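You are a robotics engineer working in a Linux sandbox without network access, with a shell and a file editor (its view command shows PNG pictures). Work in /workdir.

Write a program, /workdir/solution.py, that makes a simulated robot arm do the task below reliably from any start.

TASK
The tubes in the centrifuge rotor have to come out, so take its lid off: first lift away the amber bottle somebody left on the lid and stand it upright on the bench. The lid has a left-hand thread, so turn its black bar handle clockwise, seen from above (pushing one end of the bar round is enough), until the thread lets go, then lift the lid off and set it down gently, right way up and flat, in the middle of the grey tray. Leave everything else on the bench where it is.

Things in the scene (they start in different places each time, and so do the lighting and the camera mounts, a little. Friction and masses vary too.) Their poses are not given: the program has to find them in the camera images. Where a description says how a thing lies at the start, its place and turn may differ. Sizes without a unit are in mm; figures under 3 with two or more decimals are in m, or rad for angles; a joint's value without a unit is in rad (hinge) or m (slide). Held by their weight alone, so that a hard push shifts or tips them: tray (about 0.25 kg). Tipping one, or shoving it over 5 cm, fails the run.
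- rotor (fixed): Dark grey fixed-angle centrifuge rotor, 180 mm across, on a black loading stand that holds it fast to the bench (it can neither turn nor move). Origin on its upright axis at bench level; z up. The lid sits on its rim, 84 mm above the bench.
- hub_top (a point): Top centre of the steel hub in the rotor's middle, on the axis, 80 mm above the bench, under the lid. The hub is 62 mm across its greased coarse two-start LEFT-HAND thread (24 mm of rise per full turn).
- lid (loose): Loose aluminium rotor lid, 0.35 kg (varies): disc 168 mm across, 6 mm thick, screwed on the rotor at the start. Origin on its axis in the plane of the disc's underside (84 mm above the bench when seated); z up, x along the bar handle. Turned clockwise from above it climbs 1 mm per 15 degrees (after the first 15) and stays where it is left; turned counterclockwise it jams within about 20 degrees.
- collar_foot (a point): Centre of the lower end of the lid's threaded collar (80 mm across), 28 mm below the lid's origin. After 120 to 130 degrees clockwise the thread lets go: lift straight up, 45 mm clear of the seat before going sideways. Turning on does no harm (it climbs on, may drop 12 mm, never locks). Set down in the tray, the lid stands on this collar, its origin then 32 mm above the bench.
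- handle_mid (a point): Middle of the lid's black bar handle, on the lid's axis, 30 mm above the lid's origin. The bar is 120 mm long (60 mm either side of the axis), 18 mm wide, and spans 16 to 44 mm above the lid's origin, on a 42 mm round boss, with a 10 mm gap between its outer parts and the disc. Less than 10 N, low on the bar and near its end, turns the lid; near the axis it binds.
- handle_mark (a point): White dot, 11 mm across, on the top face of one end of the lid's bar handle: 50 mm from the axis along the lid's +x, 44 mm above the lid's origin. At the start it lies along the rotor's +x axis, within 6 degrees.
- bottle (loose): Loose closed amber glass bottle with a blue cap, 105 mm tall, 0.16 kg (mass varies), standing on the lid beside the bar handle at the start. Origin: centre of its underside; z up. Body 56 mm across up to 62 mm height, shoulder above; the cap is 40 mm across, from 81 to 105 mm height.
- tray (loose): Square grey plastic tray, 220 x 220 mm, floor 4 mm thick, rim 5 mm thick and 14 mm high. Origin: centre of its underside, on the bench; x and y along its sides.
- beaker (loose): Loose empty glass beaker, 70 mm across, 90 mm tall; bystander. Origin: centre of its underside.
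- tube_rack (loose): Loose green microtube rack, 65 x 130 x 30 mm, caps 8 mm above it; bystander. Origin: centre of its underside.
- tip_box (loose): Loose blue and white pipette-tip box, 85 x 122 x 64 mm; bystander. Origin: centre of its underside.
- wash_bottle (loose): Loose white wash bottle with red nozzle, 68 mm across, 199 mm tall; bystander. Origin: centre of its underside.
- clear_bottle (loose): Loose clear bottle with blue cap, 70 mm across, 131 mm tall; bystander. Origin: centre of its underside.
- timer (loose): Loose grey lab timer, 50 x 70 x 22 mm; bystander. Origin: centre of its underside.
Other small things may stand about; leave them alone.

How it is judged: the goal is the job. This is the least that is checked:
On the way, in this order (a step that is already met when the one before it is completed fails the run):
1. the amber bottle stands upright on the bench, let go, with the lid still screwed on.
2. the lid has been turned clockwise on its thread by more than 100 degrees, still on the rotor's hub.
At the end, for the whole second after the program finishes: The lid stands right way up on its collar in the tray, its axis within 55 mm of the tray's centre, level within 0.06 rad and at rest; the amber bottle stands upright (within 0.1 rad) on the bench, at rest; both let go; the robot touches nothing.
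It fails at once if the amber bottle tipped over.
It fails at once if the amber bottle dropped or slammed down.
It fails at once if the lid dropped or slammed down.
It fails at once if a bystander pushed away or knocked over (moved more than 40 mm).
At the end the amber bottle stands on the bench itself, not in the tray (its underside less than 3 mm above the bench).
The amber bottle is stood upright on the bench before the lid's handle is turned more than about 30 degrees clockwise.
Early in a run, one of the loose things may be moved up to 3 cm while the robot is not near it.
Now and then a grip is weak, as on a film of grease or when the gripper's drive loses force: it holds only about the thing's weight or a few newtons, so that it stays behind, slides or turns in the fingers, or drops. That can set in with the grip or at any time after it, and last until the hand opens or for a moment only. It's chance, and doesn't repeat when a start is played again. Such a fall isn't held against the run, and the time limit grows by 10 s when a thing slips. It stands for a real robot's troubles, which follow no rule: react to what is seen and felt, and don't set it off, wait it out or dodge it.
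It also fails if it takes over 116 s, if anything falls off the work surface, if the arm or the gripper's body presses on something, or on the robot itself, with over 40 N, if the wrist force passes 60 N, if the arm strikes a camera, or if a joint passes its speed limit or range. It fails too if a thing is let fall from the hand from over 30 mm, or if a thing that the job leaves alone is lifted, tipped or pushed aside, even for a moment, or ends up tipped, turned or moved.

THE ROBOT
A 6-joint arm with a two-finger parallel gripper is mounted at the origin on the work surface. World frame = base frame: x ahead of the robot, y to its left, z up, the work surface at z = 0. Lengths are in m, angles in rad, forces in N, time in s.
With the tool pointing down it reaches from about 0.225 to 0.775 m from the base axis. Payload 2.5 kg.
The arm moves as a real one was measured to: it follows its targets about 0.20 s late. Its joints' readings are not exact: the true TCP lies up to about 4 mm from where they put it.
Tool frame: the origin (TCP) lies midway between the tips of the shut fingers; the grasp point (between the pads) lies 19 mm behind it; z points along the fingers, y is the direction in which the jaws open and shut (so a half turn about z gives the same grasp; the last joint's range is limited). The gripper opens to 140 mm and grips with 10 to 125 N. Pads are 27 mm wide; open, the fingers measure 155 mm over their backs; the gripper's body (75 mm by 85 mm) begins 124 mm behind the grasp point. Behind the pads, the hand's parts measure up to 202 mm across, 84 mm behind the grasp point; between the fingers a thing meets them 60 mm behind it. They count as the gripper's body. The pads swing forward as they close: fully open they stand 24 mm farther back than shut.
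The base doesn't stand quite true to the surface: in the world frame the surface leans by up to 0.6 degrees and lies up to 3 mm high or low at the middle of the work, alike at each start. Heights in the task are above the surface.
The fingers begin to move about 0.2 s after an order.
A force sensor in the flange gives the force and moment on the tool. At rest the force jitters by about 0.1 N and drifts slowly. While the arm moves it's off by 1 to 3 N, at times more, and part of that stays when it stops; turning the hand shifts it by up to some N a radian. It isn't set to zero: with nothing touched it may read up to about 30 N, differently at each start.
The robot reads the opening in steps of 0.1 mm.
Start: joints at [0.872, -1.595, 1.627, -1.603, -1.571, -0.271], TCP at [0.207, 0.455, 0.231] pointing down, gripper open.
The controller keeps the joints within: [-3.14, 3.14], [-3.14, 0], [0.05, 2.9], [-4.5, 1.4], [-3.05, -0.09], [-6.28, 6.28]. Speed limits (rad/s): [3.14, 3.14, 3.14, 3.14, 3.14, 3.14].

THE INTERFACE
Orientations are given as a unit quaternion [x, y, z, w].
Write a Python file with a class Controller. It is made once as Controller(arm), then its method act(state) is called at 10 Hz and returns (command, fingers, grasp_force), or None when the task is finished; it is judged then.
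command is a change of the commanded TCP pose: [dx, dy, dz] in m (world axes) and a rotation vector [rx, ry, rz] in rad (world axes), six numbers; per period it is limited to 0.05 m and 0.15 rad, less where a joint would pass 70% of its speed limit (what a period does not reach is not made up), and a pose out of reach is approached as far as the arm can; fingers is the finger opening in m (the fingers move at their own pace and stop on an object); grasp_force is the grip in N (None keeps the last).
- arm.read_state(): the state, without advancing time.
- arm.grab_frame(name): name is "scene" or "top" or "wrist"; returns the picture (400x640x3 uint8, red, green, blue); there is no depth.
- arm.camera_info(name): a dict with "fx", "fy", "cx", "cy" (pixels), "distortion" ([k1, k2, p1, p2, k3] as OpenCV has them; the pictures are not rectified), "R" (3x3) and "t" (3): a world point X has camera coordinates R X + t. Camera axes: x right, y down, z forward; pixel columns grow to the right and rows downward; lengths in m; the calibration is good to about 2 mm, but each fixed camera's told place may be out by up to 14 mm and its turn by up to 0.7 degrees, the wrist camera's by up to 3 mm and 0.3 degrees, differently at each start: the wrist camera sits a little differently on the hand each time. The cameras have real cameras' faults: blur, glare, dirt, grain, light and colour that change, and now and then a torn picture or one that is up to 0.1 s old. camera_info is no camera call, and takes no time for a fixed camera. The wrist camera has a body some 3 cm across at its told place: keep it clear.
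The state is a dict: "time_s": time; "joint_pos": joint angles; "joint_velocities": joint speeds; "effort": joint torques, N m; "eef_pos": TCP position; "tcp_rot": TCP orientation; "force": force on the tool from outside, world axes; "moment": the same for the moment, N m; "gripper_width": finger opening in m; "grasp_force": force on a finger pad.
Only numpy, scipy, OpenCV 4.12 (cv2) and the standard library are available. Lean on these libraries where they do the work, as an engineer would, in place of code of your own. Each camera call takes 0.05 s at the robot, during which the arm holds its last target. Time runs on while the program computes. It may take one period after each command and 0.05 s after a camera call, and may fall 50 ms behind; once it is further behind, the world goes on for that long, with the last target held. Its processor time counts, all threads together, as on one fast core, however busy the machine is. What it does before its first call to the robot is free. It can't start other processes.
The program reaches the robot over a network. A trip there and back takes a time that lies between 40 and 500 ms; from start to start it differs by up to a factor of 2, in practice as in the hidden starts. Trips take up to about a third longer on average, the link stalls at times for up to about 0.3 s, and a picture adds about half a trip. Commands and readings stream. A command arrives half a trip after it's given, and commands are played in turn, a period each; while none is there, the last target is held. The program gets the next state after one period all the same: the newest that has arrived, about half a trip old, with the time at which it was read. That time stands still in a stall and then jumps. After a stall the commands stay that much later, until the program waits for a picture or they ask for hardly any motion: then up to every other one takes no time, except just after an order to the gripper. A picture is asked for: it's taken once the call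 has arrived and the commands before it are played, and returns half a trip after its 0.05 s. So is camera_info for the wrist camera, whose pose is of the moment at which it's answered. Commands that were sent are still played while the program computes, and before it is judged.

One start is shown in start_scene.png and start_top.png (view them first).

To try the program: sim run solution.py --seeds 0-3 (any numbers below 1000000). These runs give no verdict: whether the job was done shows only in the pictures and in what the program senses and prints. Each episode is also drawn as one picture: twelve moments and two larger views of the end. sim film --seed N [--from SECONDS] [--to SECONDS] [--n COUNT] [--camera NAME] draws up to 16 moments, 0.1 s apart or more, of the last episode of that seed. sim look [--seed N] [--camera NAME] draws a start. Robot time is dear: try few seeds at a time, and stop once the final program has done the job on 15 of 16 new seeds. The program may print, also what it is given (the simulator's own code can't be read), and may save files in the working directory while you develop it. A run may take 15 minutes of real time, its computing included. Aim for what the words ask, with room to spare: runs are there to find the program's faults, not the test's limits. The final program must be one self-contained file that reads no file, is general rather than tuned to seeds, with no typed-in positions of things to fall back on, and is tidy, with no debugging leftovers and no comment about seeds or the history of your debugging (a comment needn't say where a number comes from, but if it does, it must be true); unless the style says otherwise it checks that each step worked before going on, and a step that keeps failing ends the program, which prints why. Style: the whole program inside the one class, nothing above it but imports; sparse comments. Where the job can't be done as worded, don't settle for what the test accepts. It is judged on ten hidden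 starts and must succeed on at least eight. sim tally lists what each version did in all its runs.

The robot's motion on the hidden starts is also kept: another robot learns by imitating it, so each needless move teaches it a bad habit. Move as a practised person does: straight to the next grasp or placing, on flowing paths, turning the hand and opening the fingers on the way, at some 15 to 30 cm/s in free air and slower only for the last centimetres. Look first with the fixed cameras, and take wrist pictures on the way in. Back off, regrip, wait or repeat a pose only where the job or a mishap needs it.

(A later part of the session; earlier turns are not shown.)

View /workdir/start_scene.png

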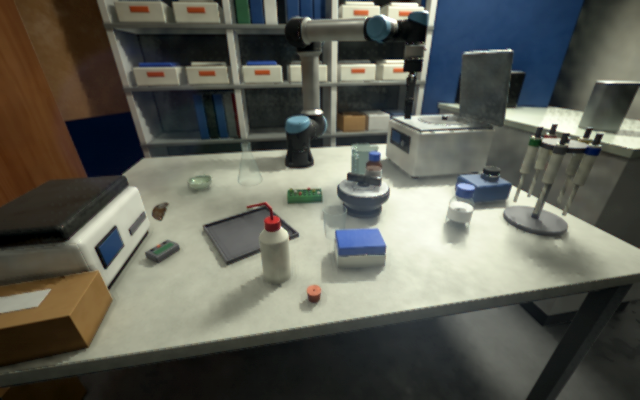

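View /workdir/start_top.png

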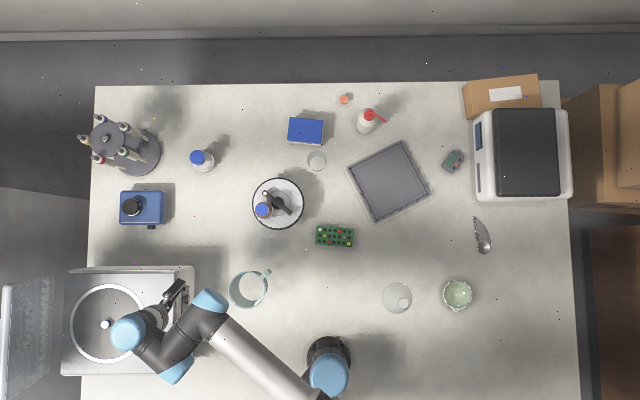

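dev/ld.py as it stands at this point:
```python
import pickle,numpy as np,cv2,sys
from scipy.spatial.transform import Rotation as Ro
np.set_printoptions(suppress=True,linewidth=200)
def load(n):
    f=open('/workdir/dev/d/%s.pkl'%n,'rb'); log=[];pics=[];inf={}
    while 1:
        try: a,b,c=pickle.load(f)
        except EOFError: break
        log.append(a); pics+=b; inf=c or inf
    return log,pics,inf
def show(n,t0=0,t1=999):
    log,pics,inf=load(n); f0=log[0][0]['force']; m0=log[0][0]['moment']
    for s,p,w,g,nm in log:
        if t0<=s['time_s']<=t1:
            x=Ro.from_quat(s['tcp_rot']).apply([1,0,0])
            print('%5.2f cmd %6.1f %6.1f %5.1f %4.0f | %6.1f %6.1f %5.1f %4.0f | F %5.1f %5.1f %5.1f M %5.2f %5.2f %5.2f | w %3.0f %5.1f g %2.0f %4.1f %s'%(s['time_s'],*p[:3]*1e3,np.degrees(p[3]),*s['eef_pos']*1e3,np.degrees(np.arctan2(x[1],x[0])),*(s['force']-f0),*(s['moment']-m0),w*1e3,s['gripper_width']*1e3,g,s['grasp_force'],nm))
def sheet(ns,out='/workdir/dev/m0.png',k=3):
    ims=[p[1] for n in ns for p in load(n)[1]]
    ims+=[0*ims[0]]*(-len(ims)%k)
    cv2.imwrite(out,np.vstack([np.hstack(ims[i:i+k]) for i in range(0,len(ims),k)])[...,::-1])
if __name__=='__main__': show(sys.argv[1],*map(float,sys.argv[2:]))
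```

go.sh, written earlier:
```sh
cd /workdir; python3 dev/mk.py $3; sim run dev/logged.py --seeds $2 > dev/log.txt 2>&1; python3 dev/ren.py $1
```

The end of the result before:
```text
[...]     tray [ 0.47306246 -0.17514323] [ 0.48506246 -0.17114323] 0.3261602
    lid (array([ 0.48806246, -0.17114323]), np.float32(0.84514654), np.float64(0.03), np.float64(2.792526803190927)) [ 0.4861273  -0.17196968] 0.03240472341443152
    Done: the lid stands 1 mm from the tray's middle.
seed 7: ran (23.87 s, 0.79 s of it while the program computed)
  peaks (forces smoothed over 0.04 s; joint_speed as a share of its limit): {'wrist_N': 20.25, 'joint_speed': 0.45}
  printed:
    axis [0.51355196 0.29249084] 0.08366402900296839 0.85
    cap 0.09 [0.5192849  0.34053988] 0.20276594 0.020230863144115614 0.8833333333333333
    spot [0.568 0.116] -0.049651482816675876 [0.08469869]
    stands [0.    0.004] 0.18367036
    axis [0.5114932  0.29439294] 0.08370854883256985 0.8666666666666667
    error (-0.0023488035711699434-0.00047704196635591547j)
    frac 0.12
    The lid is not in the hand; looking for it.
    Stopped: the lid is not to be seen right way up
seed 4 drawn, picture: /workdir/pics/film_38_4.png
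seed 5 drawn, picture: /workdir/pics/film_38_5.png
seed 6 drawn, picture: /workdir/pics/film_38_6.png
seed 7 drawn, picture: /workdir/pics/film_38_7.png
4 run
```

```bash
cd /workdir; python3 dev/ld.py c6 3.5 13 | cut -c1-170; python3 -c "
import sys; sys.path.insert(0,'dev')
from ld import *
ims=[load('c4')[1][3][1],load('c5')[1][3][1],load('c5')[1][4][1],load('c6')[1][5][1],load('c7')[1][3][1],load('c6')[1][1][1]]
cv2.imwrite('dev/m0.png',np.vstack([np.hstack(ims[:3]),np.hstack(ims[3:])])[...,::-1])"
```

View /workdir/dev/m0.png

```text
 3.51 cmd  532.6  288.1 240.2   16 |  531.9  287.1 250.0   16 | F   1.9  -2.1  -0.1 M -0.06 -0.02 -0.20 | w  90  90.0 g 15  0.0 clear_bottle/move_bottle/glide
 3.61 cmd  533.3  289.4 227.9   16 |  532.0  287.0 250.0   16 | F   1.9  -2.6  -0.3 M -0.06 -0.02 -0.20 | w  90  90.0 g 15  0.0 clear_bottle/move_bottle/glide
 3.72 cmd  534.2  290.9 210.6   16 |  532.0  287.0 250.0   16 | F   1.6  -2.3  -0.4 M -0.07 -0.01 -0.20 | w  90  90.0 g 15  0.0 clear_bottle/move_bottle/glide
 3.80 cmd  534.6  291.7 193.3   16 |  532.0  287.0 249.8   16 | F   1.8  -2.1  -0.1 M -0.06 -0.01 -0.21 | w  90  90.0 g 15  0.0 clear_bottle/move_bottle/glide
 3.90 cmd  534.7  291.7 180.9   16 |  532.2  287.3 248.2   16 | F   1.7  -1.9   0.1 M -0.06 -0.01 -0.20 | w  90  90.0 g 15  0.0 clear_bottle/move_bottle/glide
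 3.99 cmd  534.7  291.7 173.5   16 |  532.4  287.6 244.5   16 | F   1.1  -1.7   0.2 M -0.06  0.01 -0.23 | w  90  90.0 g 15  0.0 clear_bottle/move_bottle/glide
 4.12 cmd  534.7  291.7 171.0   16 |  533.1  288.6 235.7   16 | F   1.1  -2.1   0.7 M -0.07  0.01 -0.22 | w  90  90.0 g 15  0.0 clear_bottle/move_bottle/glide
 4.22 cmd  534.7  291.7 171.0   16 |  533.9  289.8 223.2   16 | F   1.8  -1.5   0.7 M -0.05 -0.01 -0.22 | w   0  90.0 g 12  0.0 clear_bottle/move_bottle/grasp
 4.31 cmd  534.7  291.7 171.0   16 |  534.4  290.8 209.3   16 | F   1.6  -1.1   0.4 M -0.06 -0.01 -0.22 | w   0  90.0 g 12  0.0 clear_bottle/move_bottle/grasp
 4.39 cmd  534.7  291.7 171.0   16 |  534.7  291.3 197.0   16 | F   1.2  -1.1  -0.8 M -0.06 -0.00 -0.23 | w   0  90.0 g 12  0.0 clear_bottle/move_bottle/grasp
 4.49 cmd  534.7  291.7 171.0   16 |  534.7  291.6 185.1   16 | F   2.3  -2.7  -1.2 M -0.06 -0.03 -0.20 | w   0  90.0 g 12  0.0 clear_bottle/move_bottle/grasp
 4.60 cmd  534.7  291.7 171.0   16 |  534.6  291.7 176.9   16 | F   0.8  -2.9   0.4 M -0.10  0.02 -0.23 | w   0  90.0 g 12  0.0 clear_bottle/move_bottle/grasp
 4.71 cmd  534.7  291.7 171.0   16 |  534.6  291.7 173.1   16 | F   0.9  -2.2   0.1 M -0.07  0.01 -0.23 | w   0  90.0 g 12  0.0 clear_bottle/move_bottle/grasp
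 4.81 cmd  534.7  291.7 171.0   16 |  534.6  291.7 171.8   16 | F   1.2  -2.3  -0.1 M -0.07  0.00 -0.23 | w   0  69.7 g 12  0.0 clear_bottle/move_bottle/grasp
 4.91 cmd  534.7  291.7 171.0   16 |  534.6  291.7 171.3   16 | F   1.2  -1.8   0.0 M -0.07  0.01 -0.24 | w   0  44.7 g 12  0.0 clear_bottle/move_bottle/grasp
 5.01 cmd  534.7  291.7 173.5   16 |  534.8  291.7 171.3   16 | F   0.9  -2.3   2.4 M -0.27  0.04 -0.24 | w   0  39.0 g 12 15.7 clear_bottle/move_bottle/carry
 5.12 cmd  534.7  291.7 180.7   16 |  534.8  291.7 171.3   16 | F   0.6  -2.3   2.9 M -0.27  0.06 -0.24 | w   0  39.0 g 12 15.7 clear_bottle/move_bottle/carry
 5.20 cmd  534.7  291.7 192.9   16 |  534.7  291.8 171.2   16 | F   0.8  -1.7   1.4 M  0.10  0.06 -0.23 | w   0  39.0 g 12 15.7 clear_bottle/move_bottle/carry
 5.30 cmd  534.7  291.6 209.7   16 |  534.7  291.8 171.2   16 | F   0.8  -1.6   1.5 M  0.09  0.07 -0.23 | w   0  39.0 g 12 15.7 clear_bottle/move_bottle/carry
 5.41 cmd  536.0  286.6 223.7   16 |  534.7  291.8 171.2   16 | F   0.9  -1.7  -0.2 M  0.04  0.01 -0.23 | w   0  39.0 g 12 15.6 clear_bottle/move_bottle/carry
 5.52 cmd  539.0  274.5 230.4   16 |  534.5  291.7 172.2   16 | F   1.3  -2.0  -1.1 M -0.05  0.01 -0.24 | w   0  39.0 g 12 15.1 clear_bottle/move_bottle/carry
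 5.58 cmd  543.6  256.2 231.0   16 |  534.5  291.7 174.5   16 | F   2.0  -2.9  -1.6 M -0.04  0.00 -0.21 | w   0  39.0 g 12 14.3 clear_bottle/move_bottle/carry
 5.71 cmd  549.4  233.1 231.0   16 |  534.5  291.7 183.6   16 | F   1.5  -1.4  -1.9 M  0.01  0.00 -0.22 | w   0  38.8 g 12 11.9 clear_bottle/move_bottle/carry
 5.80 cmd  549.4  233.1 233.0   16 |  534.8  291.6 194.7   16 | F   0.1  -2.2  -0.3 M -0.06  0.03 -0.23 | w  90  29.6 g 12  0.0 clear_bottle/look/glide
 5.92 cmd  549.4  233.1 239.2   16 |  535.7  289.0 210.7   16 | F   1.1  -1.4   0.5 M  0.04  0.04 -0.23 | w  90   0.1 g 12  0.0 clear_bottle/look/glide
 6.01 cmd  548.7  235.9 245.8   16 |  537.3  282.7 220.6   16 | F   0.7  -0.7   0.3 M  0.09  0.04 -0.24 | w  90   0.0 g 12  0.0 clear_bottle/look/glide
 6.08 cmd  546.3  245.6 249.2   16 |  539.3  275.1 225.3   16 | F   0.5  -1.0   2.1 M  0.04  0.03 -0.22 | w  90   0.0 g 12  0.0 clear_bottle/look/glide
 6.22 cmd  542.8  259.8 250.0   16 |  545.1  251.9 229.6   16 | F   1.3  -2.2   1.4 M -0.21 -0.06 -0.23 | w  90   0.0 g 12  0.0 clear_bottle/look/glide
 6.30 cmd  539.3  273.7 250.0   16 |  547.5  242.0 231.2   16 | F   1.6  -2.6  -0.2 M -0.19 -0.04 -0.23 | w  90   0.0 g 12  0.0 clear_bottle/look/glide
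 6.40 cmd  536.8  283.6 250.0   16 |  548.7  236.5 234.5   16 | F   0.5  -2.4  -0.8 M -0.13  0.00 -0.25 | w  90  18.1 g 12  0.0 clear_bottle/look/glide
 6.51 cmd  535.3  289.6 250.0   16 |  548.9  235.7 240.0   16 | F   1.2  -2.0  -0.7 M -0.13 -0.01 -0.24 | w  90  45.3 g 12  0.0 clear_bottle/look/glide
 6.61 cmd  534.8  291.6 250.0   16 |  547.9  239.8 244.8   16 | F   1.9  -3.6  -0.3 M -0.17 -0.04 -0.21 | w  90  70.3 g 12  0.0 clear_bottle/look/glide
 6.71 cmd  534.8  291.6 250.0   16 |  545.7  249.0 247.8   16 | F   1.7  -2.2   0.2 M -0.12 -0.03 -0.20 | w  90  89.7 g 12  0.0 clear_bottle/look/hold
 6.81 cmd  534.8  291.6 250.0   16 |  542.7  260.9 249.2   16 | F   2.6  -1.9   1.5 M -0.03 -0.01 -0.21 | w  90  90.0 g 12  0.0 clear_bottle/look/hold
 6.91 cmd  534.8  291.6 250.0   16 |  539.8  272.5 249.7   16 | F   1.2  -2.8  -0.3 M -0.01  0.02 -0.22 | w  90  90.0 g 12  0.0 clear_bottle/look/hold
 7.01 cmd  534.7  291.6 247.5   16 |  537.4  281.5 249.9   16 | F   0.4  -1.3   0.7 M -0.01  0.05 -0.24 | w  90  90.0 g 12  0.0 clear_bottle/move_bottle/glide
 7.60 cmd  534.5  291.5 240.1   16 |  534.8  291.5 250.0   16 | F   1.7  -2.6   0.4 M -0.09 -0.00 -0.21 | w  90  90.0 g 12  0.0 clear_bottle/move_bottle/glide
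 7.69 cmd  534.2  291.4 227.8   16 |  534.8  291.6 250.0   16 | F   1.5  -2.2   0.5 M -0.09 -0.01 -0.21 | w  90  90.0 g 12  0.0 clear_bottle/move_bottle/glide
 7.76 cmd  533.7  291.3 210.5   16 |  534.8  291.6 250.0   16 | F   1.8  -2.6   0.4 M -0.09 -0.01 -0.21 | w  90  90.0 g 12  0.0 clear_bottle/move_bottle/glide
 7.90 cmd  533.5  291.2 193.2   16 |  534.8  291.6 249.6   16 | F   1.6  -2.6   1.0 M -0.10  0.00 -0.21 | w  90  90.0 g 12  0.0 clear_bottle/move_bottle/glide
 7.99 cmd  533.5  291.2 180.9   16 |  534.8  291.6 248.4   16 | F   1.4  -2.1   0.8 M -0.09  0.00 -0.22 | w  90  90.0 g 12  0.0 clear_bottle/move_bottle/glide
 8.09 cmd  533.5  291.2 173.5   16 |  534.8  291.6 244.7   16 | F   1.4  -2.5   1.3 M -0.08  0.01 -0.22 | w  90  90.0 g 12  0.0 clear_bottle/move_bottle/glide
 8.19 cmd  533.5  291.2 171.0   16 |  534.7  291.5 236.9   16 | F   1.4  -2.2   1.5 M -0.08 -0.00 -0.21 | w  90  90.0 g 12  0.0 clear_bottle/move_bottle/glide
 8.29 cmd  533.5  291.2 171.0   16 |  534.5  291.5 224.5   16 | F   0.9  -2.0   0.2 M -0.06  0.01 -0.23 | w   0  90.0 g 12  0.0 clear_bottle/move_bottle/grasp
 8.39 cmd  533.5  291.2 171.0   16 |  534.2  291.4 209.3   16 | F   0.9  -2.2  -0.2 M -0.07  0.01 -0.22 | w   0  90.0 g 12  0.0 clear_bottle/move_bottle/grasp
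 8.48 cmd  533.5  291.2 171.0   16 |  533.9  291.3 195.9   16 | F   1.3  -2.1   0.5 M -0.09  0.01 -0.22 | w   0  90.0 g 12  0.0 clear_bottle/move_bottle/grasp
 8.59 cmd  533.5  291.2 171.0   16 |  533.7  291.2 183.5   16 | F   1.1  -2.2   0.0 M -0.08 -0.00 -0.22 | w   0  90.0 g 12  0.0 clear_bottle/move_bottle/grasp
 8.68 cmd  533.5  291.2 171.0   16 |  533.6  291.2 177.3   16 | F   1.8  -2.0  -0.5 M -0.05  0.00 -0.22 | w   0  90.0 g 12  0.0 clear_bottle/move_bottle/grasp
 8.79 cmd  533.5  291.2 171.0   16 |  533.5  291.2 173.1   16 | F   1.5  -1.8   0.3 M -0.08  0.02 -0.23 | w   0  90.0 g 12  0.0 clear_bottle/move_bottle/grasp
 8.88 cmd  533.5  291.2 171.0   16 |  533.5  291.2 171.8   16 | F   1.1  -2.2   0.2 M -0.09  0.00 -0.22 | w   0  71.9 g 12  0.0 clear_bottle/move_bottle/grasp
 8.97 cmd  533.5  291.2 171.0   16 |  533.5  291.2 171.4   16 | F   1.6  -1.9   0.4 M -0.07 -0.00 -0.22 | w   0  51.0 g 12  0.0 clear_bottle/move_bottle/grasp
 9.10 cmd  533.5  291.2 173.5   16 |  533.6  291.3 171.3   16 | F   1.1  -1.8   3.2 M -0.03  0.18 -0.22 | w   0  39.1 g 12 13.9 clear_bottle/move_bottle/carry
 9.19 cmd  533.5  291.2 180.7   16 |  533.6  291.3 171.3   16 | F   0.7  -1.7   3.2 M -0.05  0.23 -0.22 | w   0  39.1 g 12 14.0 clear_bottle/move_bottle/carry
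 9.28 cmd  533.5  291.2 192.8   16 |  533.6  291.3 171.2   16 | F   1.7  -1.9   2.0 M  0.01  0.04 -0.21 | w   0  39.1 g 12 13.9 clear_bottle/move_bottle/carry
 9.36 cmd  533.6  291.0 209.6   16 |  533.6  291.3 171.2   16 | F   1.5  -2.1   1.9 M  0.01  0.03 -0.21 | w   0  39.1 g 12 13.9 clear_bottle/move_bottle/carry
 9.50 cmd  534.9  286.1 223.7   16 |  533.6  291.3 171.2   16 | F   2.0  -2.3  -0.2 M  0.01 -0.07 -0.21 | w   0  39.1 g 12 13.8 clear_bottle/move_bottle/carry
 9.59 cmd  538.0  274.0 230.4   16 |  533.4  291.2 172.0   16 | F   2.2  -2.0  -1.4 M -0.06 -0.05 -0.19 | w   0  39.1 g 12 13.5 clear_bottle/move_bottle/carry
 9.69 cmd  542.7  255.8 231.0   16 |  533.4  291.2 175.8   16 | F   1.2  -2.2  -2.1 M -0.04  0.01 -0.23 | w   0  39.0 g 12 12.2 clear_bottle/move_bottle/carry
 9.79 cmd  548.6  232.8 231.0   16 |  533.4  291.2 183.6   16 | F   1.7  -2.0  -1.4 M  0.00  0.01 -0.23 | w   0  38.8 g 12 11.9 clear_bottle/move_bottle/carry
 9.90 cmd  548.6  232.8 233.0   16 |  533.7  290.9 196.9   16 | F   1.2  -0.2  -0.0 M  0.00  0.01 -0.22 | w  90  22.8 g 12  0.0 clear_bottle/look/glide
 9.99 cmd  548.6  232.8 239.2   16 |  534.5  288.9 209.6   16 | F   0.8  -0.7  -0.4 M  0.08  0.01 -0.23 | w  90   0.2 g 12  0.0 clear_bottle/look/glide
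10.07 cmd  547.9  235.5 245.8   16 |  535.7  284.4 218.3   16 | F   0.6  -0.4   1.7 M  0.07  0.04 -0.24 | w  90   0.0 g 12  0.0 clear_bottle/look/glide
10.18 cmd  545.5  245.1 249.2   16 |  538.8  272.3 226.1   16 | F   1.7  -1.2   0.9 M  0.05  0.05 -0.23 | w  90   0.0 g 12  0.0 clear_bottle/look/glide
10.29 cmd  541.9  259.3 250.0   16 |  543.9  252.8 229.5   16 | F   1.6  -3.4   0.2 M -0.21 -0.02 -0.24 | w  90   0.0 g 12  0.0 clear_bottle/look/glide
10.40 cmd  538.3  273.1 250.0   16 |  546.9  240.3 231.6   16 | F   0.5  -2.9  -0.5 M -0.19 -0.02 -0.24 | w  90   0.0 g 12  0.0 clear_bottle/look/glide
10.49 cmd  535.8  283.0 250.0   16 |  547.9  235.9 234.9   16 | F   1.7  -1.5  -0.4 M -0.15 -0.02 -0.22 | w  90  20.2 g 12  0.0 clear_bottle/look/glide
10.59 cmd  534.3  288.9 250.0   16 |  548.1  235.3 240.0   16 | F   1.2  -3.5   0.3 M -0.16 -0.01 -0.24 | w  90  45.3 g 12  0.0 clear_bottle/look/glide
10.69 cmd  533.7  290.9 250.0   16 |  547.1  239.4 244.8   16 | F   0.7  -3.8   0.4 M -0.18  0.01 -0.25 | w  90  70.3 g 12  0.0 clear_bottle/look/glide
10.78 cmd  533.7  290.9 250.0   16 |  545.3  246.7 247.4   16 | F   1.5  -3.7  -0.7 M -0.13 -0.01 -0.23 | w  90  89.0 g 12  0.0 clear_bottle/look/hold
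10.89 cmd  533.7  290.9 250.0   16 |  541.8  260.4 249.2   16 | F   1.2  -2.6   0.7 M -0.04  0.02 -0.22 | w  90  90.0 g 12  0.0 clear_bottle/look/hold
10.99 cmd  533.7  290.9 250.0   16 |  538.8  271.9 249.7   16 | F   1.4  -1.7   0.1 M -0.01  0.01 -0.21 | w  90  90.0 g 12  0.0 clear_bottle/look/hold
11.08 cmd  533.7  290.9 247.5   16 |  536.6  280.3 249.9   16 | F   1.4  -2.2   0.4 M -0.01  0.01 -0.20 | w  90  90.0 g 12  0.0 clear_bottle/move_bottle/glide
11.66 cmd  533.7  291.0 240.1   16 |  533.8  290.9 250.0   16 | F   2.0  -2.6   0.3 M -0.08  0.00 -0.20 | w  90  90.0 g 12  0.0 clear_bottle/move_bottle/glide
11.78 cmd  533.6  291.0 227.8   16 |  533.8  290.9 250.0   16 | F   1.8  -2.5   0.5 M -0.09 -0.00 -0.20 | w  90  90.0 g 12  0.0 clear_bottle/move_bottle/glide
11.87 cmd  533.6  291.0 210.5   16 |  533.7  290.9 250.0   16 | F   1.8  -2.5   0.1 M -0.09 -0.00 -0.20 | w  90  90.0 g 12  0.0 clear_bottle/move_bottle/glide
11.95 cmd  533.6  291.0 193.2   16 |  533.8  290.9 249.9   16 | F   1.9  -2.7   0.3 M -0.08 -0.00 -0.20 | w  90  90.0 g 12  0.0 clear_bottle/move_bottle/glide
12.07 cmd  533.6  291.0 180.9   16 |  533.8  290.9 248.3   16 | F   1.1  -2.6   1.0 M -0.08  0.01 -0.23 | w  90  90.0 g 12  0.0 clear_bottle/move_bottle/glide
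12.17 cmd  533.6  291.0 173.5   16 |  533.9  291.0 244.4   16 | F   1.7  -2.0   1.0 M -0.08  0.01 -0.22 | w  90  90.0 g 12  0.0 clear_bottle/move_bottle/glide
12.22 cmd  533.6  291.0 171.0   16 |  533.9  291.0 240.1   16 | F   1.3  -2.0   1.4 M -0.10  0.02 -0.22 | w  90  90.0 g 12  0.0 clear_bottle/move_bottle/glide
12.37 cmd  533.6  291.0 171.0   16 |  534.0  291.1 223.3   16 | F   2.6  -3.1   1.7 M -0.11  0.01 -0.20 | w   0  90.0 g 12  0.0 clear_bottle/move_bottle/grasp
12.46 cmd  533.6  291.0 171.0   16 |  534.0  291.1 209.3   16 | F   1.7  -2.2   0.2 M -0.09  0.01 -0.22 | w   0  90.0 g 12  0.0 clear_bottle/move_bottle/grasp
12.56 cmd  533.6  291.0 171.0   16 |  533.8  291.1 194.9   16 | F   1.4  -1.9  -0.6 M -0.08  0.00 -0.21 | w   0  90.0 g 12  0.0 clear_bottle/move_bottle/grasp
12.67 cmd  533.6  291.0 171.0   16 |  533.7  291.1 184.5   16 | F   0.4  -2.8  -0.1 M -0.06  0.01 -0.24 | w   0  90.0 g 12  0.0 clear_bottle/move_bottle/grasp
12.77 cmd  533.6  291.0 171.0   16 |  533.6  291.0 177.6   16 | F   1.6  -2.9  -0.2 M -0.07 -0.01 -0.21 | w   0  90.0 g 12  0.0 clear_bottle/move_bottle/grasp
12.88 cmd  533.6  291.0 171.0   16 |  533.6  291.0 173.5   16 | F   0.9  -1.2  -0.3 M -0.04 -0.00 -0.24 | w   0  90.0 g 12  0.0 clear_bottle/move_bottle/grasp
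12.97 cmd  533.6  291.0 171.0   16 |  533.5  291.0 171.9   16 | F   1.8  -1.8  -0.0 M -0.05 -0.01 -0.21 | w   0  78.0 g 12  0.0 clear_bottle/move_bottle/grasp
```

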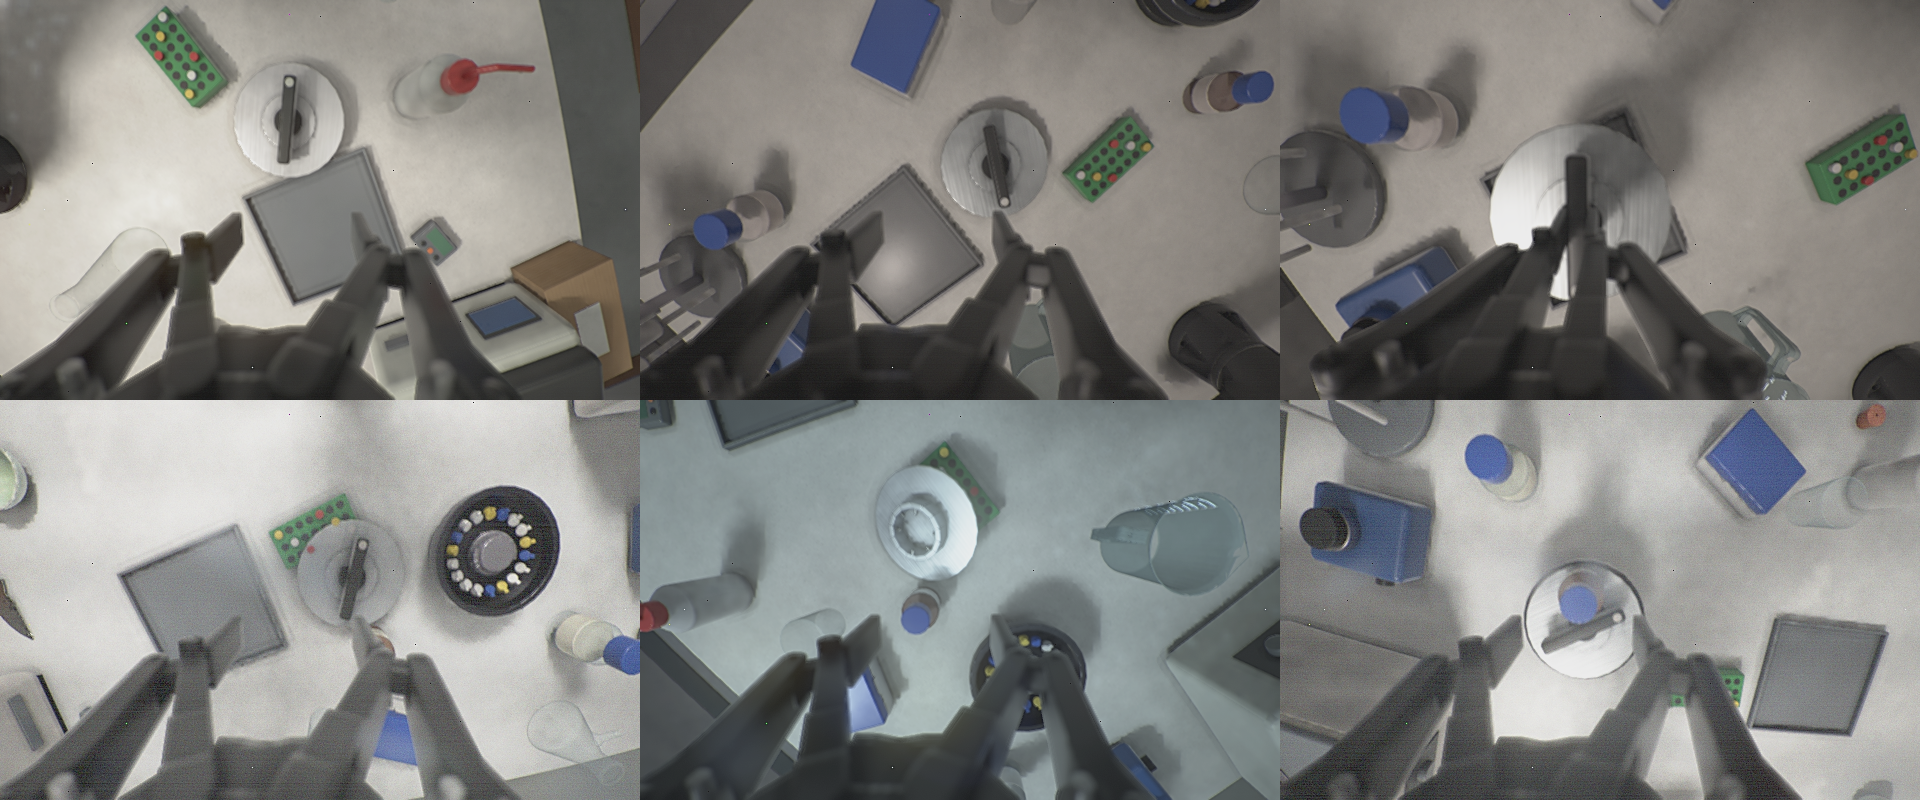

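```bash
cd /workdir; python3 dev/ld.py c6 13 18.5 | cut -c1-130; cat > dev/push.py <<'E'
class Mid(Base):
    def move_bottle(s,cap,foot,spot):
        z=foot+s.CAP_GRIP
        yield from s.glide([[*cap,z+.035],[*cap,z]])
        yield from s.grasp(.04,12.)
        yield from s.glide([[*cap,z+.012]]); yield from s.hold(10)
        yield from s.glide([[*cap,z+.004]])
        for _ in range(22): yield s.pose-[0,0,.0004,0]
        yield from s.hold(5)
        s.fingers=.07
        yield from s.hold(6)
        raise RuntimeError('test over')
E
bash dev/go.sh e 6 dev/push.py;  python3 dev/ld.py e6 4.5 | cut -c1-130
```

```text
13.07 cmd  533.6  291.0 171.0   16 |  533.5  291.0 171.3   16 | F   1.8  -1.8  -0.1 M -0.04 -0.01 -0.22 | w   0  53.1 g 12  0.0 cl
13.18 cmd  533.6  291.0 173.4   16 |  533.6  291.1 171.3   16 | F   1.4  -1.5   2.3 M  0.04  0.10 -0.22 | w   0  39.1 g 12 13.9 cl
13.26 cmd  533.6  291.0 180.7   16 |  533.6  291.1 171.3   16 | F   1.3  -1.5   2.3 M -0.01  0.16 -0.22 | w   0  39.1 g 12 13.9 cl
13.38 cmd  533.6  291.0 192.8   16 |  533.6  291.1 171.3   16 | F   1.1  -1.7   2.4 M -0.02  0.18 -0.22 | w   0  39.1 g 12 13.9 cl
13.47 cmd  533.6  290.9 209.6   16 |  533.6  291.1 171.3   16 | F   0.7  -1.8   2.7 M -0.03  0.20 -0.21 | w   0  39.1 g 12 13.9 cl
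13.56 cmd  534.9  285.9 223.7   16 |  533.6  291.1 171.3   16 | F   1.2  -1.7   2.6 M -0.03  0.19 -0.22 | w   0  39.1 g 12 13.9 cl
13.65 cmd  538.0  273.9 230.4   16 |  533.5  291.1 171.4   16 | F   1.8  -2.0  -2.4 M -0.06 -0.01 -0.22 | w   0  39.1 g 12 13.5 cl
13.78 cmd  542.7  255.6 231.0   16 |  533.3  291.0 174.1   16 | F   1.1  -1.9  -1.8 M -0.06 -0.00 -0.23 | w   0  39.1 g 12 13.5 cl
13.88 cmd  548.7  232.6 231.0   16 |  533.4  291.0 181.2   16 | F   1.6  -2.8  -2.6 M -0.06 -0.00 -0.22 | w   0  39.1 g 12 13.5 cl
13.98 cmd  555.3  206.9 231.0   16 |  533.5  290.9 192.3   16 | F   1.0  -0.6  -3.2 M -0.02  0.01 -0.22 | w   0  39.1 g 12 13.5 cl
14.07 cmd  562.0  181.2 231.0   16 |  534.0  290.0 203.7   16 | F   1.1  -1.6  -2.2 M  0.03  0.02 -0.22 | w   0  39.1 g 12 13.5 cl
14.17 cmd  568.6  155.4 231.0   16 |  535.3  285.5 216.3   16 | F   1.4  -0.9  -0.3 M  0.07  0.04 -0.22 | w   0  39.1 g 12 13.5 cl
14.27 cmd  574.6  132.2 231.0   16 |  537.9  275.5 224.6   16 | F   1.3  -1.8  -1.5 M  0.09  0.04 -0.22 | w   0  39.1 g 12 13.5 cl
14.38 cmd  579.4  113.8 230.5   16 |  542.8  256.8 228.8   16 | F  -0.1  -1.9  -1.2 M  0.06  0.05 -0.22 | w   0  39.1 g 12 13.5 cl
14.47 cmd  582.6  101.5 224.1   16 |  547.8  237.7 229.9   16 | F   2.1  -1.9  -1.7 M -0.01  0.03 -0.21 | w   0  39.1 g 12 13.5 cl
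14.57 cmd  583.9   96.2 210.3   16 |  553.5  216.1 230.5   16 | F   1.6  -2.1  -1.6 M -0.03  0.03 -0.24 | w   0  39.1 g 12 13.5 cl
14.68 cmd  584.0   96.0 190.5   16 |  560.6  189.1 230.7   16 | F   2.3  -3.1  -1.8 M -0.07 -0.01 -0.20 | w   0  39.1 g 12 13.5 cl
14.78 cmd  584.0   96.0 166.0   16 |  567.6  162.3 230.8   16 | F   0.8  -1.4  -2.3 M -0.12 -0.03 -0.21 | w   0  39.1 g 12 13.5 cl
14.88 cmd  584.0   96.0 142.6   16 |  572.9  141.5 230.6   16 | F   2.0  -2.4  -2.3 M -0.15 -0.02 -0.23 | w   0  39.1 g 12 13.5 cl
14.94 cmd  584.0   96.0 124.0   16 |  576.2  128.3 229.9   16 | F   0.8  -2.2  -1.1 M -0.18 -0.02 -0.23 | w   0  39.1 g 12 13.5 cl
15.08 cmd  584.0   96.0 110.3   16 |  581.3  108.1 222.1   16 | F   1.6  -2.9  -0.1 M -0.22 -0.02 -0.22 | w   0  39.1 g 12 13.5 cl
15.15 cmd  584.0   96.0 101.2   16 |  582.8  102.7 214.6   16 | F   2.5  -1.6  -0.8 M -0.21 -0.03 -0.22 | w   0  39.1 g 12 13.5 cl
15.28 cmd  584.0   96.0  95.4   16 |  584.2   97.8 191.8   16 | F   1.7  -1.8  -2.0 M -0.11 -0.01 -0.22 | w   0  39.1 g 12 13.5 cl
15.37 cmd  584.0   96.0  91.6   16 |  584.5   96.8 174.0   16 | F   1.9  -1.8  -1.2 M -0.11 -0.02 -0.21 | w   0  39.1 g 12 13.5 cl
15.47 cmd  584.0   96.0  89.2   16 |  584.5   96.2 150.5   16 | F   0.1  -2.0  -2.7 M -0.07  0.00 -0.23 | w   0  39.1 g 12 13.5 cl
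15.57 cmd  584.0   96.0  87.7   16 |  584.3   96.1 131.7   16 | F   0.6  -1.8  -3.0 M -0.07  0.01 -0.23 | w   0  39.1 g 12 13.5 cl
15.65 cmd  584.0   96.0  86.7   16 |  584.2   96.0 120.2   16 | F   1.3  -1.2  -1.8 M -0.08  0.02 -0.24 | w   0  39.1 g 12 13.5 cl
15.77 cmd  584.0   96.0  86.0   16 |  584.0   96.0 106.8   16 | F   1.6  -2.8  -3.2 M -0.04 -0.00 -0.22 | w   0  39.1 g 12 13.5 cl
15.88 cmd  584.0   96.0  85.5   16 |  583.9   96.0  98.7   16 | F   1.7  -2.5  -2.6 M -0.06 -0.00 -0.21 | w   0  39.1 g 12 13.5 cl
15.97 cmd  584.0   96.0  85.0   16 |  583.8   96.0  93.8   16 | F   1.4  -2.0  -2.0 M -0.08  0.00 -0.23 | w   0  39.1 g 12 13.5 cl
16.05 cmd  584.0   96.0  84.5   16 |  583.9   96.0  91.3   16 | F   1.0  -2.1  -1.7 M -0.07  0.02 -0.23 | w   0  39.1 g 12 13.5 cl
16.18 cmd  584.0   96.0  84.0   16 |  583.8   96.0  88.5   16 | F   1.0  -2.3  -1.2 M -0.08  0.03 -0.22 | w   0  39.1 g 12 13.5 cl
16.27 cmd  584.0   96.0  83.5   16 |  583.8   96.0  87.2   16 | F   1.6  -2.4  -1.8 M -0.08  0.01 -0.22 | w   0  39.1 g 12 13.5 cl
16.38 cmd  584.0   96.0  83.0   16 |  583.8   96.0  86.2   16 | F   1.1  -2.1  -1.4 M -0.08  0.02 -0.22 | w   0  39.1 g 12 13.5 cl
16.48 cmd  584.0   96.0  82.5   16 |  583.8   96.0  85.5   16 | F   1.4  -2.1  -1.5 M -0.08  0.01 -0.21 | w   0  39.1 g 12 13.5 cl
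16.57 cmd  584.0   96.0  82.0   16 |  583.8   96.0  85.0   16 | F   1.7  -1.9  -1.7 M -0.06  0.01 -0.22 | w   0  39.1 g 12 13.5 cl
16.67 cmd  584.0   96.0  81.5   16 |  583.9   96.0  84.5   16 | F   2.0  -2.2  -1.8 M -0.07 -0.01 -0.21 | w   0  39.1 g 12 13.5 cl
16.77 cmd  584.0   96.0  81.0   16 |  583.8   96.0  84.0   16 | F   1.9  -2.5  -1.9 M -0.08  0.00 -0.20 | w   0  39.1 g 12 13.5 cl
16.87 cmd  584.0   96.0  80.5   16 |  583.8   96.0  83.5   16 | F   1.7  -2.5  -1.5 M -0.08  0.01 -0.21 | w   0  39.1 g 12 13.5 cl
16.98 cmd  584.0   96.0  80.0   16 |  583.8   96.0  83.0   16 | F   1.4  -2.5  -1.9 M -0.07 -0.00 -0.21 | w   0  39.1 g 12 13.5 cl
17.05 cmd  584.0   96.0  79.5   16 |  583.8   96.0  82.6   16 | F   1.7  -2.5  -1.8 M -0.07 -0.00 -0.21 | w   0  39.1 g 12 13.5 cl
17.05 cmd  584.0   96.0  79.5   16 |  583.8   96.0  82.6   16 | F   1.7  -2.5  -1.8 M -0.07 -0.00 -0.21 | w   0  39.1 g 12 13.5 cl
17.28 cmd  584.0   96.0  79.0   16 |  583.8   96.0  81.4   16 | F   1.2  -2.1  -2.0 M -0.06  0.01 -0.22 | w   0  39.1 g 12 13.5 cl
17.36 cmd  584.0   96.0  81.3   16 |  584.0   96.0  81.3   16 | F   0.4  -2.0   3.3 M -0.05  0.30 -0.20 | w   0  39.1 g 12 13.9 cl
17.47 cmd  584.0   96.0  81.3   16 |  584.2   96.0  81.2   16 | F   0.1  -2.2   7.4 M  0.01  0.57 -0.20 | w  75  39.1 g 12 14.2 cl
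17.57 cmd  584.0   96.0  81.3   16 |  584.5   96.0  81.1   16 | F  -0.7  -2.0  12.1 M  0.05  0.83 -0.20 | w  75  39.1 g 12 14.5 cl
17.68 cmd  584.0   96.0  81.3   16 |  584.7   96.0  81.0   16 | F  -1.6  -1.6  15.0 M  0.09  1.01 -0.21 | w  75  39.1 g 12 14.8 cl
17.76 cmd  584.0   96.0  83.7   15 |  584.8   96.0  81.0   16 | F  -2.0  -1.8  17.3 M  0.11  1.13 -0.20 | w  75  39.1 g 12 14.9 cl
17.88 cmd  584.0   96.0  91.0   14 |  584.8   96.0  81.0   16 | F  -0.2  -1.9  13.2 M  0.07  0.63 -0.21 | w  75  39.1 g 12 14.7 cl
17.96 cmd  584.0   96.0 103.1   11 |  584.6   96.0  81.2   16 | F   2.2  -1.7   4.8 M  0.10 -0.29 -0.22 | w  75  39.1 g 12 14.0 cl
18.07 cmd  584.0   96.0 120.1    8 |  584.2   96.0  81.2   16 | F   1.4  -2.1   0.0 M -0.05  0.04 -0.22 | w  75  44.9 g 12  0.0 cl
18.18 cmd  584.0   96.0 141.9    5 |  584.0   96.0  81.2   16 | F   1.4  -1.8  -0.1 M -0.04  0.01 -0.22 | w  75  69.7 g 12  0.0 cl
18.25 cmd  584.0   96.0 165.2    0 |  583.9   96.0  81.3   16 | F   1.2  -2.1  -0.4 M -0.04  0.00 -0.23 | w  75  74.9 g 12  0.0 cl
18.36 cmd  583.6   96.8 183.6   -4 |  583.9   96.0  83.0   15 | F   0.6  -2.4  -0.5 M -0.06  0.02 -0.23 | w  75  75.0 g 12  0.0 cl
18.48 cmd  580.1  103.1 195.4   -9 |  583.9   96.0  88.9   14 | F   1.5  -1.8  -0.3 M -0.07  0.00 -0.22 | w  75  75.0 g 12  0.0 cl
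seed 6: ran (11.67 s, 0.15 s of it while the program computed)
  peaks (forces smoothed over 0.04 s; joint_speed as a share of its limit): {'wrist_N': 41.85, 'joint_speed': 0.15}
  printed:
    axis [0.48306246 0.27785677] 0.0841230094215281 0.7166666666666667
    cap 0.09 [0.53465953 0.2917466 ] 0.120022394 0.019697460274201887 0.975
    spot [0.584 0.096] -0.037791127762666306 [0.08800001]
    Stopped: test over
seed 6 drawn, picture: /workdir/pics/film_39_6.png
1 run

 4.55 cmd  534.7  291.7 171.0   16 |  534.7  291.6 183.5   16 | F   0.7  -1.8   0.1 M -0.07  0.01 -0.23 | w   0  90.0 g 12  0.0 cl
 4.62 cmd  534.7  291.7 171.0   16 |  534.6  291.7 177.8   16 | F   1.2  -2.1  -0.1 M -0.06  0.01 -0.23 | w   0  90.0 g 12  0.0 cl
 4.76 cmd  534.7  291.7 171.0   16 |  534.6  291.7 173.0   16 | F   1.2  -2.3   0.2 M -0.07  0.02 -0.24 | w   0  90.0 g 12  0.0 cl
 4.85 cmd  534.7  291.7 171.0   16 |  534.6  291.7 171.8   16 | F   1.2  -1.9  -0.1 M -0.05  0.01 -0.22 | w   0  69.7 g 12  0.0 cl
 4.95 cmd  534.7  291.7 171.0   16 |  534.7  291.7 171.3   16 | F   1.1  -1.9  -0.1 M -0.06  0.01 -0.23 | w   0  44.7 g 12  0.0 cl
 5.06 cmd  534.7  291.7 172.5   16 |  534.8  291.7 171.3   16 | F   0.7  -2.4   2.6 M -0.27  0.05 -0.24 | w   0  39.0 g 12 15.7 cl
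 5.15 cmd  534.7  291.7 177.0   16 |  534.8  291.7 171.3   16 | F   0.6  -2.2   2.4 M -0.26  0.06 -0.24 | w   0  39.0 g 12 15.7 cl
 5.26 cmd  534.7  291.7 181.5   16 |  534.8  291.7 171.3   16 | F   0.8  -2.5   2.7 M -0.27  0.07 -0.25 | w   0  39.0 g 12 15.8 cl
 5.36 cmd  534.7  291.7 183.0   16 |  534.8  291.7 171.3   16 | F   0.6  -2.5   2.6 M -0.27  0.08 -0.25 | w   0  39.0 g 12 15.8 cl
 5.45 cmd  534.7  291.7 183.0   16 |  534.8  291.7 171.3   16 | F   0.7  -2.6   1.9 M -0.28  0.04 -0.24 | w   0  39.0 g 12 15.7 cl
 5.56 cmd  534.7  291.7 183.0   16 |  534.5  291.7 171.7   16 | F   0.9  -3.0  -2.2 M -0.08  0.04 -0.23 | w   0  39.0 g 12 15.4 cl
 5.66 cmd  534.7  291.7 183.0   16 |  534.5  291.7 174.0   16 | F   2.3  -2.2  -2.0 M -0.06 -0.03 -0.19 | w   0  39.0 g 12 15.4 cl
 5.76 cmd  534.7  291.7 183.0   16 |  534.6  291.7 177.6   16 | F   0.3  -1.3  -1.5 M -0.05  0.02 -0.24 | w   0  39.0 g 12 15.4 cl
 5.87 cmd  534.7  291.7 183.0   16 |  534.6  291.7 180.6   16 | F   1.7  -2.0  -2.4 M -0.05 -0.01 -0.22 | w   0  39.0 g 12 15.4 cl
 5.96 cmd  534.7  291.7 183.0   16 |  534.6  291.7 181.9   16 | F   1.7  -1.9  -2.3 M -0.04 -0.01 -0.22 | w   0  39.0 g 12 15.4 cl
 6.05 cmd  534.7  291.7 183.0   16 |  534.6  291.7 182.4   16 | F   1.5  -1.7  -2.3 M -0.04 -0.02 -0.23 | w   0  39.0 g 12 15.4 cl
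 6.16 cmd  534.7  291.7 183.0   16 |  534.6  291.7 182.7   16 | F   1.7  -1.6  -2.4 M -0.04 -0.02 -0.22 | w   0  39.0 g 12 15.4 cl
 6.25 cmd  534.7  291.7 183.0   16 |  534.5  291.7 182.7   16 | F   1.7  -1.7  -2.4 M -0.03 -0.02 -0.22 | w   0  39.0 g 12 15.4 cl
 6.36 cmd  534.7  291.7 183.0   16 |  534.5  291.7 182.8   16 | F   1.9  -1.4  -2.6 M -0.03 -0.02 -0.22 | w   0  39.0 g 12 15.4 cl
 6.45 cmd  534.7  291.7 181.2   16 |  534.5  291.7 182.8   16 | F   1.7  -1.6  -2.4 M -0.03 -0.02 -0.22 | w   0  39.0 g 12 15.4 cl
 6.55 cmd  534.7  291.7 176.8   16 |  534.5  291.7 182.8   16 | F   1.6  -1.8  -2.5 M -0.03 -0.01 -0.22 | w   0  39.0 g 12 15.4 cl
 6.66 cmd  534.7  291.7 175.0   16 |  534.5  291.7 182.8   16 | F   1.7  -1.6  -2.6 M -0.03 -0.02 -0.22 | w   0  39.0 g 12 15.4 cl
 6.73 cmd  534.7  291.7 174.6   16 |  534.5  291.7 182.8   16 | F   1.6  -1.7  -2.5 M -0.04 -0.02 -0.22 | w   0  39.0 g 12 15.4 cl
 6.87 cmd  534.7  291.7 174.2   16 |  534.6  291.7 182.7   16 | F   1.8  -1.6  -2.5 M -0.03 -0.02 -0.23 | w   0  39.0 g 12 15.4 cl
 6.96 cmd  534.7  291.7 173.8   16 |  534.6  291.7 181.8   16 | F   1.8  -1.5  -1.6 M -0.05 -0.02 -0.21 | w   0  39.0 g 12 15.4 cl
 7.06 cmd  534.7  291.7 173.4   16 |  534.6  291.7 179.5   16 | F   1.0  -1.6  -1.4 M -0.07  0.02 -0.24 | w   0  39.0 g 12 15.4 cl
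 7.14 cmd  534.7  291.7 173.0   16 |  534.5  291.7 177.4   16 | F   1.4  -2.2  -1.8 M -0.08  0.01 -0.23 | w   0  39.0 g 12 15.4 cl
 7.27 cmd  534.7  291.7 172.6   16 |  534.5  291.7 175.4   16 | F   1.4  -1.9  -1.5 M -0.10  0.01 -0.22 | w   0  39.0 g 12 15.4 cl
 7.37 cmd  534.7  291.7 172.2   16 |  534.5  291.7 174.6   16 | F   1.3  -2.1  -1.2 M -0.09  0.02 -0.22 | w   0  39.0 g 12 15.4 cl
 7.45 cmd  534.7  291.7 171.8   16 |  534.5  291.7 174.1   16 | F   1.4  -2.0  -1.4 M -0.08  0.01 -0.22 | w   0  39.0 g 12 15.4 cl
 7.57 cmd  534.7  291.7 171.4   16 |  534.5  291.7 173.6   16 | F   1.5  -2.6  -1.6 M -0.10  0.00 -0.21 | w   0  39.0 g 12 15.4 cl
 7.66 cmd  534.7  291.7 171.0   16 |  534.5  291.7 173.2   16 | F   1.7  -1.9  -1.0 M -0.10 -0.00 -0.22 | w   0  39.0 g 12 15.4 cl
 7.75 cmd  534.7  291.7 170.6   16 |  534.5  291.7 172.8   16 | F   2.0  -2.0  -1.3 M -0.08 -0.01 -0.21 | w   0  39.0 g 12 15.4 cl
 7.86 cmd  534.7  291.7 170.2   16 |  534.5  291.7 172.4   16 | F   1.9  -1.6  -1.6 M -0.08 -0.00 -0.22 | w   0  39.0 g 12 15.4 cl
 7.96 cmd  534.7  291.7 169.8   16 |  534.5  291.7 172.0   16 | F   1.7  -1.9  -1.4 M -0.08  0.01 -0.22 | w   0  39.0 g 12 15.4 cl
 8.06 cmd  534.7  291.7 169.4   16 |  534.5  291.7 171.6   16 | F   1.6  -1.9  -1.6 M -0.08  0.00 -0.23 | w   0  39.0 g 12 15.4 cl
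 8.16 cmd  534.7  291.7 169.0   16 |  534.6  291.8 171.4   16 | F   0.7  -1.6   2.4 M -0.06  0.15 -0.23 | w   0  39.0 g 12 15.7 cl
 8.26 cmd  534.7  291.7 168.6   16 |  534.8  291.8 171.3   16 | F   0.6  -1.9   5.2 M -0.07  0.35 -0.22 | w   0  39.0 g 12 15.9 cl
 8.36 cmd  534.7  291.7 168.2   16 |  534.9  291.9 171.2   16 | F  -0.6  -1.8   8.7 M -0.12  0.59 -0.24 | w   0  39.0 g 12 16.1 cl
 8.45 cmd  534.7  291.7 167.8   16 |  535.0  291.9 171.1   16 | F  -0.6  -1.7  11.2 M -0.19  0.66 -0.25 | w   0  39.0 g 12 16.3 cl
 8.55 cmd  534.7  291.7 167.4   16 |  535.1  292.0 171.0   16 | F  -1.8  -2.0  15.1 M -0.23  1.00 -0.25 | w   0  39.0 g 12 16.6 cl
 8.64 cmd  534.7  291.7 167.0   16 |  535.2  292.0 170.9   16 | F  -1.8  -1.6  18.0 M -0.21  0.98 -0.25 | w   0  39.0 g 12 16.8 cl
 8.76 cmd  534.7  291.7 166.6   16 |  535.3  292.1 170.9   16 | F  -3.0  -2.0  22.1 M -0.36  1.39 -0.26 | w   0  39.0 g 12 17.1 cl
 8.85 cmd  534.7  291.7 166.2   16 |  535.4  292.1 170.7   16 | F  -2.8  -1.5  24.9 M -0.22  1.26 -0.25 | w   0  39.0 g 12 17.3 cl
 8.94 cmd  534.7  291.7 166.2   16 |  535.5  292.2 170.6   16 | F  -3.4  -2.0  26.5 M -0.25  1.50 -0.24 | w   0  39.0 g 12 17.5 cl
 9.03 cmd  534.7  291.7 166.2   16 |  535.6  292.3 170.5   16 | F  -3.6  -1.6  29.4 M -0.21  1.64 -0.24 | w   0  39.0 g 12 17.7 cl
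 9.16 cmd  534.7  291.7 166.2   16 |  535.8  292.3 170.4   16 | F  -5.0  -2.3  33.4 M -0.26  2.00 -0.23 | w   0  39.0 g 12 18.0 cl
 9.25 cmd  534.7  291.7 166.2   16 |  535.8  292.4 170.3   16 | F  -5.8  -2.6  36.3 M -0.27  2.30 -0.20 | w   0  39.0 g 12 18.2 cl
 9.33 cmd  534.7  291.7 166.2   16 |  535.9  292.4 170.2   16 | F  -5.3  -3.0  37.9 M -0.23  2.18 -0.20 | w   0  39.0 g 12 18.4 cl
 9.46 cmd  534.7  291.7 166.2   16 |  536.0  292.5 170.2   16 | F  -6.4  -3.5  40.3 M -0.32  2.47 -0.19 | w  70  39.0 g 12 18.6 cl
 9.55 cmd  534.7  291.7 166.2   16 |  536.1  292.5 170.2   16 | F  -6.7  -3.4  40.9 M -0.34  2.51 -0.19 | w  70  39.0 g 12 18.6 cl
 9.66 cmd  534.7  291.7 166.2   16 |  536.1  292.5 170.2   16 | F  -6.4  -3.5  41.0 M -0.36  2.54 -0.19 | w  70  39.0 g 12 18.6 cl
 9.76 cmd  534.7  291.7 166.2   16 |  536.1  292.5 170.2   16 | F  -6.4  -3.5  41.4 M -0.36  2.55 -0.19 | w  70  39.0 g 12 18.6 cl
 9.81 cmd  534.7  291.7 166.2   16 |  536.1  292.5 170.2   16 | F  -6.4  -3.4  41.5 M -0.36  2.54 -0.20 | w  70  39.0 g 12 18.6 cl
 9.95 cmd  534.7  291.7 166.2   16 |  536.1  292.5 170.2   16 | F  -6.4  -3.6  41.2 M -0.35  2.55 -0.19 | w  70  39.0 g 12 18.6 cl
10.03 cmd  534.7  291.7 166.2   16 |  534.9  291.9 167.5   16 | F   1.8  -1.8  -0.9 M -0.07  0.03 -0.23 | w  70  53.0 g 12  0.0
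```

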